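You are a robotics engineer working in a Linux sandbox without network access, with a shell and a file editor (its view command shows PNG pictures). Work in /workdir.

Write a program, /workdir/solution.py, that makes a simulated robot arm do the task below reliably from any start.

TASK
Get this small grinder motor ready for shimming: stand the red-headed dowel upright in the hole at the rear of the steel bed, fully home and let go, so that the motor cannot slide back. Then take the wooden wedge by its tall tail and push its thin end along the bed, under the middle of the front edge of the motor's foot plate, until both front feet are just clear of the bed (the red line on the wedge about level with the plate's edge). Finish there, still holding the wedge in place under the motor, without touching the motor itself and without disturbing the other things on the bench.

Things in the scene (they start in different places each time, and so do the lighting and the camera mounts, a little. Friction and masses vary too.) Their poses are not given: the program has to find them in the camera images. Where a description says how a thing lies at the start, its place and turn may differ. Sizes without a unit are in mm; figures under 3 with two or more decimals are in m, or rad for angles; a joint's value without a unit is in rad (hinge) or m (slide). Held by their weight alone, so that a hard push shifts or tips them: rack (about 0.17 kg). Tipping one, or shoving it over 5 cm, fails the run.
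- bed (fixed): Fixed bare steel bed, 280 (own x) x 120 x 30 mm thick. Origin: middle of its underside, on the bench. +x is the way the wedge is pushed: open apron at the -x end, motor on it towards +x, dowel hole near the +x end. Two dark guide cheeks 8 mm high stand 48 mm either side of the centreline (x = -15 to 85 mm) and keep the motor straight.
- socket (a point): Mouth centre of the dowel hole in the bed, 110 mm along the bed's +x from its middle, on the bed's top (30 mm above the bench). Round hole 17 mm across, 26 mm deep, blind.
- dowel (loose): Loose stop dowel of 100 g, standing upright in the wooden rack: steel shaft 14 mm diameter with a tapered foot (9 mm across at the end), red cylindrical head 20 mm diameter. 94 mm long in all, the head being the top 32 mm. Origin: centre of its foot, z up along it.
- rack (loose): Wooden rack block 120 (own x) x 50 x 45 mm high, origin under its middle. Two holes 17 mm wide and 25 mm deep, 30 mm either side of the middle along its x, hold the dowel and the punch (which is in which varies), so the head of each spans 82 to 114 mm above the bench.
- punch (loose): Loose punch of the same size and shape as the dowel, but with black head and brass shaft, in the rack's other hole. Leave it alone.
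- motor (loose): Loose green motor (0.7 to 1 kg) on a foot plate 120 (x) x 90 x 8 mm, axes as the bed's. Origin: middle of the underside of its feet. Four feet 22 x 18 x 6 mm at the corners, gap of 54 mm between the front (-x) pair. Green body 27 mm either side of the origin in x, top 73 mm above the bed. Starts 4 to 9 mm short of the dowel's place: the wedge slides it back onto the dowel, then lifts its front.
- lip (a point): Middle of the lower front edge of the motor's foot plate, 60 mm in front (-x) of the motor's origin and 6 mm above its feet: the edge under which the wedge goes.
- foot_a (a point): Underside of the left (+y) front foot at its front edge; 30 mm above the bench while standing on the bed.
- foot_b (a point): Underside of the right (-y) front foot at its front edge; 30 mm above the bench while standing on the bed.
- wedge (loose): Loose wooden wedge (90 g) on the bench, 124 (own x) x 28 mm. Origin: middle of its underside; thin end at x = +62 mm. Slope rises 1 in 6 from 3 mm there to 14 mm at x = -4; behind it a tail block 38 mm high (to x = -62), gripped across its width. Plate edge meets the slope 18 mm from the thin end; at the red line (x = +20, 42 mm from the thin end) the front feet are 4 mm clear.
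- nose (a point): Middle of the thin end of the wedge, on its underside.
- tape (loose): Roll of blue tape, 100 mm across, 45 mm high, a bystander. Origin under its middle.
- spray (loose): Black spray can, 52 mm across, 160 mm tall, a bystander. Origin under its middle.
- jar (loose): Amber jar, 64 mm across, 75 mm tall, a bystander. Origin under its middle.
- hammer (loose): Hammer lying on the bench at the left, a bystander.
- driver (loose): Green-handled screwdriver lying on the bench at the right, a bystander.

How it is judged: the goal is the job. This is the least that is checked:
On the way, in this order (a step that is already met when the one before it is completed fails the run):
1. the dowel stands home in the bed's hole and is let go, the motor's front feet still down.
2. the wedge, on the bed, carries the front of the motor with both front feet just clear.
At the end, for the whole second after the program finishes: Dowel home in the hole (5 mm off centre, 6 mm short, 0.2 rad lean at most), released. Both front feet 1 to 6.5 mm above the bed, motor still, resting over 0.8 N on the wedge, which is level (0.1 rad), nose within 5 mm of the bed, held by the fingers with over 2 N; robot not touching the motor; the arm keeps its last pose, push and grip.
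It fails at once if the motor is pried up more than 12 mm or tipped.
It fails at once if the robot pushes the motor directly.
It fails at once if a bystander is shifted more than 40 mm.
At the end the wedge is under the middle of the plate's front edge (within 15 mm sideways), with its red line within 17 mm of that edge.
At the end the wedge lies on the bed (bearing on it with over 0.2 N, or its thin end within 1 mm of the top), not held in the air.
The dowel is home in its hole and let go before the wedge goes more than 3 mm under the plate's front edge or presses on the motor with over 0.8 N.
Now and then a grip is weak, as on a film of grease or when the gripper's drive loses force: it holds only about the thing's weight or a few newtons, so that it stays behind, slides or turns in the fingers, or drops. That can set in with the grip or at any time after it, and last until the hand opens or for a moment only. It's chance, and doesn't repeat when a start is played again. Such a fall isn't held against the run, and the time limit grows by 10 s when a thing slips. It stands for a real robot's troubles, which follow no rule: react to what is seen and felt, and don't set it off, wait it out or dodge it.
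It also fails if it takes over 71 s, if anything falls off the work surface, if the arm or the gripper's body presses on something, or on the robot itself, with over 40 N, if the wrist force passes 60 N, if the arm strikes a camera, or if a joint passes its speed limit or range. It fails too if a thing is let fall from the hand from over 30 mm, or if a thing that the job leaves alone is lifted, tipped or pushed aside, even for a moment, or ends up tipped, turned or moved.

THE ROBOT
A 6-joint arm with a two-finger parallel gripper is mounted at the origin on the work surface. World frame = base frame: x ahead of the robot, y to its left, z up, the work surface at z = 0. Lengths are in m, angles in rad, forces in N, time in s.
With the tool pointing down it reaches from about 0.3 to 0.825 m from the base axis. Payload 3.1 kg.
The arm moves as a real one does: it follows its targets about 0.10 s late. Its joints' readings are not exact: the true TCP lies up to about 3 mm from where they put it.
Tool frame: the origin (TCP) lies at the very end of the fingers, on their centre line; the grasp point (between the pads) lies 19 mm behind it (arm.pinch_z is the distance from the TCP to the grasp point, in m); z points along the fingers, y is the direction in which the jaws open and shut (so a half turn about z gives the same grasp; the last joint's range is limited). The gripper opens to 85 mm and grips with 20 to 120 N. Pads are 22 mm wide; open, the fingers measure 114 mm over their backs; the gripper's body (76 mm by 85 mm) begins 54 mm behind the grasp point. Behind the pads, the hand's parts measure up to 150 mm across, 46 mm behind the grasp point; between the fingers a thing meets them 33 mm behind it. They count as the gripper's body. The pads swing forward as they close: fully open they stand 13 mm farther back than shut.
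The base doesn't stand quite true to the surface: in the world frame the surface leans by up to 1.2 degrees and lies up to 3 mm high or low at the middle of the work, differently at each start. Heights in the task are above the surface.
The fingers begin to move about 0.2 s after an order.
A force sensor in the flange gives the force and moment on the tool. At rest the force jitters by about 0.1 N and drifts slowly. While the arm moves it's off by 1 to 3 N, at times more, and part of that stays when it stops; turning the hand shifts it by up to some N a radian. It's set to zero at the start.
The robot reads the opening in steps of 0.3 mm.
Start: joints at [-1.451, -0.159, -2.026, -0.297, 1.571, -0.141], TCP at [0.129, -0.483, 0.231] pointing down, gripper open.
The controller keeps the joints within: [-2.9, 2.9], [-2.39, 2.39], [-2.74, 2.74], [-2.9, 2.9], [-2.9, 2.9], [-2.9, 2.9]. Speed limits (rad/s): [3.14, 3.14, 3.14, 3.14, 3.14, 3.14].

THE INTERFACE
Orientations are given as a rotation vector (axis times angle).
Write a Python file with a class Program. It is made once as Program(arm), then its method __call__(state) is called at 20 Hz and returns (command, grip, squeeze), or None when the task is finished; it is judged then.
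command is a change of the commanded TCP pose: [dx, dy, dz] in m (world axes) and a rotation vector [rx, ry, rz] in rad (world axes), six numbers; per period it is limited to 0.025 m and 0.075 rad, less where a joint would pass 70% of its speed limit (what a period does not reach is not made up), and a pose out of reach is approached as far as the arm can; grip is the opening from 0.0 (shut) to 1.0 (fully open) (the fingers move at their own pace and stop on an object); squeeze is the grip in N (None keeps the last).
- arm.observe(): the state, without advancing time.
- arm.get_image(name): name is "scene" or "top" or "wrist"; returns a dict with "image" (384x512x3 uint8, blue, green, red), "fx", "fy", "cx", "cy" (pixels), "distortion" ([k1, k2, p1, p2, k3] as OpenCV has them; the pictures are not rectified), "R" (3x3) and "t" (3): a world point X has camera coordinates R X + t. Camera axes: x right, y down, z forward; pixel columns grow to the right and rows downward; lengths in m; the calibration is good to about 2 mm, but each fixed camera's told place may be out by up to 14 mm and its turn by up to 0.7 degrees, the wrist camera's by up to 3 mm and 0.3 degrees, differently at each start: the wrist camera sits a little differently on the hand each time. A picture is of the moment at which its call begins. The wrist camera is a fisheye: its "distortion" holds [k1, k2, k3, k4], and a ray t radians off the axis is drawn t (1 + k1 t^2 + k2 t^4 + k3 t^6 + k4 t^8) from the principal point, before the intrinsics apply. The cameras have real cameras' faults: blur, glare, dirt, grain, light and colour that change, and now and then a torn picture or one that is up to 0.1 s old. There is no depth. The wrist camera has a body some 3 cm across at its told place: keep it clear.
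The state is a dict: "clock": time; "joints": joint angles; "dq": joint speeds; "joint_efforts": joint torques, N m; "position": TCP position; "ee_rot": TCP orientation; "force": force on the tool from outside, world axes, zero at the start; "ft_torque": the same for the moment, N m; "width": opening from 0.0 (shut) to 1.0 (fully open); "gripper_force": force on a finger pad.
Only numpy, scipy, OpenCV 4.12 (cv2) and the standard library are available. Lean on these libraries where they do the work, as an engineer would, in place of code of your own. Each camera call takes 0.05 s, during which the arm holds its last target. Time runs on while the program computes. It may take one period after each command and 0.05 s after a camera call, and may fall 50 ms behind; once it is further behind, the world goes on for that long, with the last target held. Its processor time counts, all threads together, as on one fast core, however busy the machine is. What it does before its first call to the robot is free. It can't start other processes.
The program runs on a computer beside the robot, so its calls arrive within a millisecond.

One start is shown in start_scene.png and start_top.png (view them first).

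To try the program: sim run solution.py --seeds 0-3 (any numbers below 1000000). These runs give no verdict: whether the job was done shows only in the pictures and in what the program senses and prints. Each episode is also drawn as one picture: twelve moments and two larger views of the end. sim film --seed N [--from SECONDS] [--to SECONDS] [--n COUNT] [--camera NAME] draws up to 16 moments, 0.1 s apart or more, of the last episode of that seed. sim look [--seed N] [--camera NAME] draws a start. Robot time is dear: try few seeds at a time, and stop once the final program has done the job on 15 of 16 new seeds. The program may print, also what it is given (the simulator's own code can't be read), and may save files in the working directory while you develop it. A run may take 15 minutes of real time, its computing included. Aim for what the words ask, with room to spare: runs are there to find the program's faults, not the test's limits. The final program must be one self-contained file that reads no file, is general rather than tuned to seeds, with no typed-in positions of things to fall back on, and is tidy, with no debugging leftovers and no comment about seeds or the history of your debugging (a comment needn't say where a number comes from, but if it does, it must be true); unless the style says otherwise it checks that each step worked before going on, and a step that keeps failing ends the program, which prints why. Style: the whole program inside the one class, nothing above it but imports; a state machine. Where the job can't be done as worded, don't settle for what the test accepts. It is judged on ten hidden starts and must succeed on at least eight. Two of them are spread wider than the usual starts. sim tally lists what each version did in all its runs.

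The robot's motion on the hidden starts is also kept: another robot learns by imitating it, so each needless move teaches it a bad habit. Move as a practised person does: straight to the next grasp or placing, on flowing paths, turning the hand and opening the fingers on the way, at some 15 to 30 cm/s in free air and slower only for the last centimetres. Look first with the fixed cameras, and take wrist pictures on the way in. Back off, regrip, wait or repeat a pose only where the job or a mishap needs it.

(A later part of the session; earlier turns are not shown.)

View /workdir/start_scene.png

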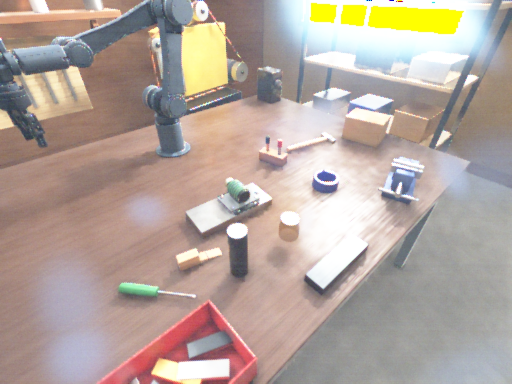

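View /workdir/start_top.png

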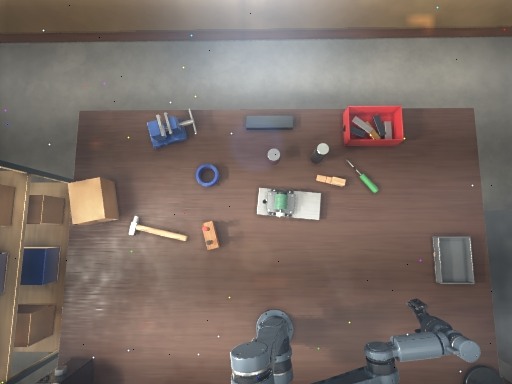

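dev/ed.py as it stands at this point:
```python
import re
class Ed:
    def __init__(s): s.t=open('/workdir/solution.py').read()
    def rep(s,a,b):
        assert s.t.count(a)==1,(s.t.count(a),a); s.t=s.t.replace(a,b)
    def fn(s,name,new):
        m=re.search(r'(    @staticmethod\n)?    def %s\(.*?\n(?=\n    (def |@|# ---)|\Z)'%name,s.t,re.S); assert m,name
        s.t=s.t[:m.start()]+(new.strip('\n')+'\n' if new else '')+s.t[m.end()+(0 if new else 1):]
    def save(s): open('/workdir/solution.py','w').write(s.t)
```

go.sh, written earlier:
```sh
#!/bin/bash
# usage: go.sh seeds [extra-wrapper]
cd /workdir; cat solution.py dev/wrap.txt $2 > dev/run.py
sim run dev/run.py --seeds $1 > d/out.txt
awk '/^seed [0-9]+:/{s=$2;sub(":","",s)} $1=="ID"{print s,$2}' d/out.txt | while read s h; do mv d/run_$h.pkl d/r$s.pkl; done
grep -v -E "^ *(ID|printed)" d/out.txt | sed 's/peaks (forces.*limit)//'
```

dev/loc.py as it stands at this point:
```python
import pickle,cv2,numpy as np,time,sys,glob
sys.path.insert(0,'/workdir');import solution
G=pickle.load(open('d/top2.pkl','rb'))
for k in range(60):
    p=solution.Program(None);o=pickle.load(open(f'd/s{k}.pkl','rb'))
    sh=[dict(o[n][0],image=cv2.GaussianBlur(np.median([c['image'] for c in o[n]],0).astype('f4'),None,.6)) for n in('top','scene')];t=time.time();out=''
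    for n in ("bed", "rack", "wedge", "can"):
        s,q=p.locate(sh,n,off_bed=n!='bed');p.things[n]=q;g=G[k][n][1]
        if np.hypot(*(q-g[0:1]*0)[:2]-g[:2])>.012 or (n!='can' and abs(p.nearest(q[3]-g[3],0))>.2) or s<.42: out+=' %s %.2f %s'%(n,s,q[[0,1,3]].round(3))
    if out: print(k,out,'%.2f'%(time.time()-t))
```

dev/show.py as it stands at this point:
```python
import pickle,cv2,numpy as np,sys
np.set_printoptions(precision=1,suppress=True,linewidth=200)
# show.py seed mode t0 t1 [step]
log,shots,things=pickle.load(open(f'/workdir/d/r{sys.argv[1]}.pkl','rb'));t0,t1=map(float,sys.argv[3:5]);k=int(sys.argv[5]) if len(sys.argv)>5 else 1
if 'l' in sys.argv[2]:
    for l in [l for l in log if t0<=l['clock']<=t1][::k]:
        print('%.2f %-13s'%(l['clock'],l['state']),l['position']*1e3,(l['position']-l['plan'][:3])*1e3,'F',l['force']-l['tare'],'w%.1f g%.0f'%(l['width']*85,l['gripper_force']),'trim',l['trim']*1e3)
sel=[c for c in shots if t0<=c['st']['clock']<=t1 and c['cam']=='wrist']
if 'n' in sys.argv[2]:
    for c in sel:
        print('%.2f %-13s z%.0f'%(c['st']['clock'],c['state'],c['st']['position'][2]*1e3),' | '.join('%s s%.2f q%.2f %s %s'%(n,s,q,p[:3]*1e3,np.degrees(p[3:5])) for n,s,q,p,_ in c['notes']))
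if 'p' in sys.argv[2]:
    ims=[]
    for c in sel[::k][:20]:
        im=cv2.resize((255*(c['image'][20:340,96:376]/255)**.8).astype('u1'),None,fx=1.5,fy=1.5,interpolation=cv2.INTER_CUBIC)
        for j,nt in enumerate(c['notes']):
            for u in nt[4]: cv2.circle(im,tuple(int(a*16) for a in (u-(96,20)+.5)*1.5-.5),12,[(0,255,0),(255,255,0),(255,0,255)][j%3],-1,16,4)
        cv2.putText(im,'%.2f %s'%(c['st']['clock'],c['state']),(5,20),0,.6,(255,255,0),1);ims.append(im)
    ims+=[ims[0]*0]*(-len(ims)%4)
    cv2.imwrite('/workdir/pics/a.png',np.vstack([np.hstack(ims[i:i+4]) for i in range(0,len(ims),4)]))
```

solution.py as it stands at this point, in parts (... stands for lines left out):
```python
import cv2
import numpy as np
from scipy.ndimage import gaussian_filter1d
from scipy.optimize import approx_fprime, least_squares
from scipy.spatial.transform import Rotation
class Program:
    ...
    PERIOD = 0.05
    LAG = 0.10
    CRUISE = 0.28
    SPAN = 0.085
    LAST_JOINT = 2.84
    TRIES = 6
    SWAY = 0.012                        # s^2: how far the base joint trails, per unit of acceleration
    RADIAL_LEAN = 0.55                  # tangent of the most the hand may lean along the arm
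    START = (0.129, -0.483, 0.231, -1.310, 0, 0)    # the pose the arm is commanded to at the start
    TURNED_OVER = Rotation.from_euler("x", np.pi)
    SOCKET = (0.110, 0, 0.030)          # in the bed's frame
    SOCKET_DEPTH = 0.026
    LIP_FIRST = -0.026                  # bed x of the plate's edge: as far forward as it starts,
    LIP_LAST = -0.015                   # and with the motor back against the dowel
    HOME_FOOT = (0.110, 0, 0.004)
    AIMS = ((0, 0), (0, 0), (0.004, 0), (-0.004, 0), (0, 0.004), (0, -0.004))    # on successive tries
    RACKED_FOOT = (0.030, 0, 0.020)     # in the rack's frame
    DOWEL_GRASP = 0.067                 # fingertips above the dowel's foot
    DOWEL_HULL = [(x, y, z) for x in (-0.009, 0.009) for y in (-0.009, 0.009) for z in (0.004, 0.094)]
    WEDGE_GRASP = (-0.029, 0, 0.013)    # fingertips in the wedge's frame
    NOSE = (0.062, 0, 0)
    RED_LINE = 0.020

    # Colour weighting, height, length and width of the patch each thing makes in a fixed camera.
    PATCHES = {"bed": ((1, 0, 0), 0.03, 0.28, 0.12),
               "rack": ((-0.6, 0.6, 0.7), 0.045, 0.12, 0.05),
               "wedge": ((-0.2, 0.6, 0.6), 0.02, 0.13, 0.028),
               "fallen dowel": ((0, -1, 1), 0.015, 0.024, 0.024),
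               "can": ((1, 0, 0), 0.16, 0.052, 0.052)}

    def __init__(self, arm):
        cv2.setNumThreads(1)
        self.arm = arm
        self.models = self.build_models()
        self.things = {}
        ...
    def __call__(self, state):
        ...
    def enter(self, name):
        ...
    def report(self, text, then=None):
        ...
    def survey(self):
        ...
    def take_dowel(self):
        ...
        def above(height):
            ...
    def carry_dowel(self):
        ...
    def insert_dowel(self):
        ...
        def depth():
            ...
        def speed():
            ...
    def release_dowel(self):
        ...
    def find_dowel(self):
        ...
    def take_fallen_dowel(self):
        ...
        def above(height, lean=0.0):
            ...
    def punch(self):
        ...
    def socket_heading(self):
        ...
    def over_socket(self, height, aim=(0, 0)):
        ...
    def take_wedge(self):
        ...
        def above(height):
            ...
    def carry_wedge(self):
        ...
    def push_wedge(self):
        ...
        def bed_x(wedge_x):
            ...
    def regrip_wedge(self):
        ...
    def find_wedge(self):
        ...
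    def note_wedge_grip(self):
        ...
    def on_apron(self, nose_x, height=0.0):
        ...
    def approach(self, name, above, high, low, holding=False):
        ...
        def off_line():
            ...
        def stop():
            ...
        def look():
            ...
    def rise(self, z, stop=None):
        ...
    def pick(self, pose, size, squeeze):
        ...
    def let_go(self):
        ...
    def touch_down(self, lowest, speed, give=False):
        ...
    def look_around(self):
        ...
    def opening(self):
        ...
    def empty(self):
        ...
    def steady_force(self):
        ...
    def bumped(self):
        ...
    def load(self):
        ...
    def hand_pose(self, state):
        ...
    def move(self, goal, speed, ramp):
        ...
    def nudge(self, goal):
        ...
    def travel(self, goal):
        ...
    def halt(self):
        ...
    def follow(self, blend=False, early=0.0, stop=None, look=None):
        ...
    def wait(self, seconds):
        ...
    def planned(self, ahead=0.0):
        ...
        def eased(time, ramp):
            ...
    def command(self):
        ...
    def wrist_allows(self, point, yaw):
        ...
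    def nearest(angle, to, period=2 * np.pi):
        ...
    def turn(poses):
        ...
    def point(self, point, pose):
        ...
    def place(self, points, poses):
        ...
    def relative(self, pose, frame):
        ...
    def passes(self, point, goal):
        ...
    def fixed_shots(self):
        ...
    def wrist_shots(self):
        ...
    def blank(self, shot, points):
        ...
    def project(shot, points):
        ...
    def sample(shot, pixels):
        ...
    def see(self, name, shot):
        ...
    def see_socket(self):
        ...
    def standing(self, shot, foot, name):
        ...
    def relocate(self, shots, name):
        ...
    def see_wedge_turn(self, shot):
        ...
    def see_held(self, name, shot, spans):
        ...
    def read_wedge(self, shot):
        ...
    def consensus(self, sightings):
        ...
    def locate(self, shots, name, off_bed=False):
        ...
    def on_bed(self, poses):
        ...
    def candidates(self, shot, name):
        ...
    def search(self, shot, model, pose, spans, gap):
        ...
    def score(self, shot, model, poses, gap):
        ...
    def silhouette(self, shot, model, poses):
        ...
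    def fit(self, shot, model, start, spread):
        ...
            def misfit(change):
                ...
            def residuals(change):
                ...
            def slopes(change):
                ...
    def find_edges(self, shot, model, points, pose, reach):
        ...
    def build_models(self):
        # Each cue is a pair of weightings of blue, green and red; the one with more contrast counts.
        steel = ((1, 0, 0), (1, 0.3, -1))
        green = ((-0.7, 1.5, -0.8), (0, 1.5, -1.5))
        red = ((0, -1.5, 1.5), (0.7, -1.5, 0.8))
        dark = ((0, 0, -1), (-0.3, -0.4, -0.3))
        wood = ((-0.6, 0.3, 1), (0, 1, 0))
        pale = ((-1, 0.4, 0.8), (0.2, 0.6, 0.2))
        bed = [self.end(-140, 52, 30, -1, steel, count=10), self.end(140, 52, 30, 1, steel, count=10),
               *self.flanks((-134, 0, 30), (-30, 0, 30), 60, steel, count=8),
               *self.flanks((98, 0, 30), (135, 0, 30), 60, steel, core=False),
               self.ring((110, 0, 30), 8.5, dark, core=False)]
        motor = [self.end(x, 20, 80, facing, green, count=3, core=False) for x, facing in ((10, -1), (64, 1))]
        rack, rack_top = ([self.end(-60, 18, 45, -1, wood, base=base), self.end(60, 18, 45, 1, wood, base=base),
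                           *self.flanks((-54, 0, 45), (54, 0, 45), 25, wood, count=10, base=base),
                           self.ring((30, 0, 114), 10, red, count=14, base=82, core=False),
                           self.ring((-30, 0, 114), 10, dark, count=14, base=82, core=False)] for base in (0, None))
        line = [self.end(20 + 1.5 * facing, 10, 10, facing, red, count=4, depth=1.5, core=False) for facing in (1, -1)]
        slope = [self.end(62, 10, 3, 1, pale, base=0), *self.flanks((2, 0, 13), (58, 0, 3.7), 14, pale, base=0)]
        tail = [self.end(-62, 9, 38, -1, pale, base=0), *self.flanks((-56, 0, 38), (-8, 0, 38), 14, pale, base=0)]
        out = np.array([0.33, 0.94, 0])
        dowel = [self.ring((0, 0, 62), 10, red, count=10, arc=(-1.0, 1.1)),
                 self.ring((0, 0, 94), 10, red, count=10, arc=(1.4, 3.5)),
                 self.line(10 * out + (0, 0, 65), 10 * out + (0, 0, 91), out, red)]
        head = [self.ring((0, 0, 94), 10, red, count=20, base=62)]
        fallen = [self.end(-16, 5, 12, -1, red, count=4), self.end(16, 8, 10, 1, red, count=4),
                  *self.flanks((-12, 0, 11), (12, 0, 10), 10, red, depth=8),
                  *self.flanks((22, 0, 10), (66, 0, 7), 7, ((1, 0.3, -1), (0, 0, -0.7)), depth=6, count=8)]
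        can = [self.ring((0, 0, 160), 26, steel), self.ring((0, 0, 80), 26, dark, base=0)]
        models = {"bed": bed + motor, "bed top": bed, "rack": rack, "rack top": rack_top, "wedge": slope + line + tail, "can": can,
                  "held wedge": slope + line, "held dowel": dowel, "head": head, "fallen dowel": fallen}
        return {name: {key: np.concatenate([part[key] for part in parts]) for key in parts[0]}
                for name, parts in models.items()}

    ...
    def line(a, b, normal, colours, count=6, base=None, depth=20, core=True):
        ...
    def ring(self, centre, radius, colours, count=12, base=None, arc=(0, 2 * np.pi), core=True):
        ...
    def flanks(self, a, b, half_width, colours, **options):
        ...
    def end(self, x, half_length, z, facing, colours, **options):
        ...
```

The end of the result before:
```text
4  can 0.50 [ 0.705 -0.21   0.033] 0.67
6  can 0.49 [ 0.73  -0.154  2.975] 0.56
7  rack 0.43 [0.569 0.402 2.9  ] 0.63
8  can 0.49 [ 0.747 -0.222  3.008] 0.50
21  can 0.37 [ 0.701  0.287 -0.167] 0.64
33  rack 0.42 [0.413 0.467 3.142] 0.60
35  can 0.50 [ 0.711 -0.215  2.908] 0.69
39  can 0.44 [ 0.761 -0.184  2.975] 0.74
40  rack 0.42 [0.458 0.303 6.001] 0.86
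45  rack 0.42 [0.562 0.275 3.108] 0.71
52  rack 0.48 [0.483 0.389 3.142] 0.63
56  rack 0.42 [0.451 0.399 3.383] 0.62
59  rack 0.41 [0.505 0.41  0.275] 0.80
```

```bash
cd /workdir; python3 - <<'E'
import sys;sys.path.insert(0,'dev')
from ed import Ed
e=Ed()
e.rep('can = [self.ring((0, 0, 160), 26, steel), self.ring((0, 0, 80), 26, dark, base=0)]','''can = [self.ring((0, 0, 160), 26, ((0, 1, 0), (0, 1, -0.6))), self.ring((0, 0, 160), 26, steel),
               self.ring((0, 0, 30), 26, dark, base=0, core=False)]''')
e.rep('"can": ((1, 0, 0), 0.16','"can": ((0.3, 1, -0.3), 0.16')
e.save()
E
cat > dev/can.py <<'E'
import pickle,cv2,numpy as np,time,sys,glob
sys.path.insert(0,'/workdir');import solution
ims=[]
for k in range(60):
    p=solution.Program(None);o=pickle.load(open(f'd/s{k}.pkl','rb'))
    sh=[dict(o[n][0],image=cv2.GaussianBlur(np.median([c['image'] for c in o[n]],0).astype('f4'),None,.6)) for n in('top','scene')]
    for n in ("bed","can"): s,q=p.locate(sh,n,off_bed=n!='bed');p.things[n]=q
    u=p.project(sh[0],p.place(p.models['can']['top'][:12],q));c=u.mean(0).astype(int)-20
    im=cv2.resize(sh[0]['image'][c[1]:c[1]+40,c[0]:c[0]+40].astype('u1'),None,fx=3,fy=3,interpolation=2)
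    for a in (u-c+.5)*3: cv2.circle(im,tuple(a.astype(int).tolist()),1,(0,0,255))
    cv2.putText(im,'%d %.2f'%(k,s),(2,12),0,.4,(0,255,255));ims.append(im)
cv2.imwrite('pics/a.png',np.vstack([np.hstack(ims[i:i+12]) for i in range(0,60,12)]))
E
OMP_NUM_THREADS=1 python3 dev/can.py; dev/go.sh 8-15 | grep -v drawn
```

View /workdir/pics/a.png

```text
seed 8: ran (21.54 s, 0.24 s of it while the program computed)
  : {'wrist_N': 13.37, 'joint_speed': 0.42}
    20.2 s, push_wedge: done: dowel home, wedge held at its red line
    take_dowel@0.0 carry_dowel@5.7 insert_dowel@8.8 (True 4.1) release_dowel@10.5 [bed 0.64] take_wedge@11.3 carry_wedge@15.1 (True 8.7) push_wedge@17.8 None@20.2
    20/1 20/1 20/1 20/52 20/44 20/34 20/25 20/22 20/22 [ 0.2 -6.1  7.7]
seed 9: ran (20.57 s, 0.23 s of it while the program computed)
  : {'wrist_N': 10.9, 'joint_speed': 0.43}
    19.3 s, push_wedge: the plate's edge is still 34 mm beyond the red line
    take_dowel@0.0 carry_dowel@5.7 insert_dowel@8.7 (True 5.5) release_dowel@10.4 [bed 0.63] take_wedge@11.2 carry_wedge@14.6 (True 7.4) push_wedge@17.1 None@19.3
    20/- 20/- 20/52 20/41 20/38 20/29 20/20 20/54 [ 1.1 -4.8 10.5]
seed 10: ran (22.32 s, 0.22 s of it while the program computed)
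  : {'wrist_N': 13.61, 'joint_speed': 0.49}
    21.0 s, push_wedge: done: dowel home, wedge held at its red line
    take_dowel@0.0 carry_dowel@5.8 insert_dowel@8.3 (True 5.2) release_dowel@10.2 [bed 0.65] take_wedge@11.0 carry_wedge@15.0 (True 8.1) push_wedge@18.0 None@21.0
    20/1 20/1 20/1 20/54 20/44 20/37 20/25 20/21 -/14 -/10 -/9 [-1.3 -3.1  5. ]
seed 11: ran (19.84 s, 0.19 s of it while the program computed)
  : {'wrist_N': 11.16, 'joint_speed': 0.52}
    18.5 s, push_wedge: done: dowel home, wedge held at its red line
    take_dowel@0.0 carry_dowel@5.5 insert_dowel@7.7 (True 1.3) release_dowel@9.4 [bed 0.65] take_wedge@10.2 carry_wedge@13.7 (True 6.1) push_wedge@16.2 None@18.5
    20/1 20/1 20/1 20/48 20/44 20/28 19/20 20/21 20/21 [-1.5 -3.9  5.2]
seed 12: ran (21.17 s, 0.23 s of it while the program computed)
  : {'wrist_N': 12.68, 'joint_speed': 0.52}
    19.9 s, push_wedge: done: dowel home, wedge held at its red line
    take_dowel@0.0 carry_dowel@6.3 insert_dowel@8.4 (True 10.5) release_dowel@9.9 [bed 0.65] take_wedge@10.7 carry_wedge@14.8 (True 8.4) push_wedge@17.8 None@19.9
    18/- 20/- 20/- 20/42 20/38 20/26 20/21 21/23 [-1.5 -3.6  5.3]
seed 13: ran (22.98 s, 0.18 s of it while the program computed)
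  : {'wrist_N': 14.2, 'joint_speed': 0.53}
    9.1 s, insert_dowel: the dowel met the rim
    21.7 s, push_wedge: done: dowel home, wedge held at its red line
    take_dowel@0.0 carry_dowel@6.0 insert_dowel@8.1 (True 29.5) insert_dowel@10.0 (True 4.0) release_dowel@11.7 [bed 0.65] take_wedge@12.5 carry_wedge@16.3 (True 9.3) push_wedge@19.7 None@21.7
    19/- 20/1 20/1 20/- 20/53 20/27 19/20 20/21 [-0.7 -2.7  5. ]
seed 14: ran (22.28 s, 0.28 s of it while the program computed)
  : {'wrist_N': 11.25, 'joint_speed': 0.48}
    21.0 s, push_wedge: done: dowel home, wedge held at its red line
    take_dowel@0.0 carry_dowel@6.1 insert_dowel@9.3 (True 7.9) release_dowel@10.7 [bed 0.64] take_wedge@11.5 carry_wedge@15.6 (True 9.5) push_wedge@18.7 None@21.0
    20/1 20/1 20/1 20/49 20/44 20/33 21/24 20/22 20/22 [ 1.3 -4.9 10.2]
seed 15: ran (22.0 s, 0.2 s of it while the program computed)
  : {'wrist_N': 18.15, 'joint_speed': 0.52}
    20.7 s, push_wedge: done: dowel home, wedge held at its red line
    take_dowel@0.0 carry_dowel@5.8 insert_dowel@8.0 (True 4.0) release_dowel@9.7 [bed 0.65] take_wedge@10.5 carry_wedge@14.5 (True 7.1) push_wedge@18.5 None@20.7
    20/- 20/- 20/1 20/1 20/42 20/29 21/24 20/22 [-0.7 -3.2  6. ]
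8 run
```

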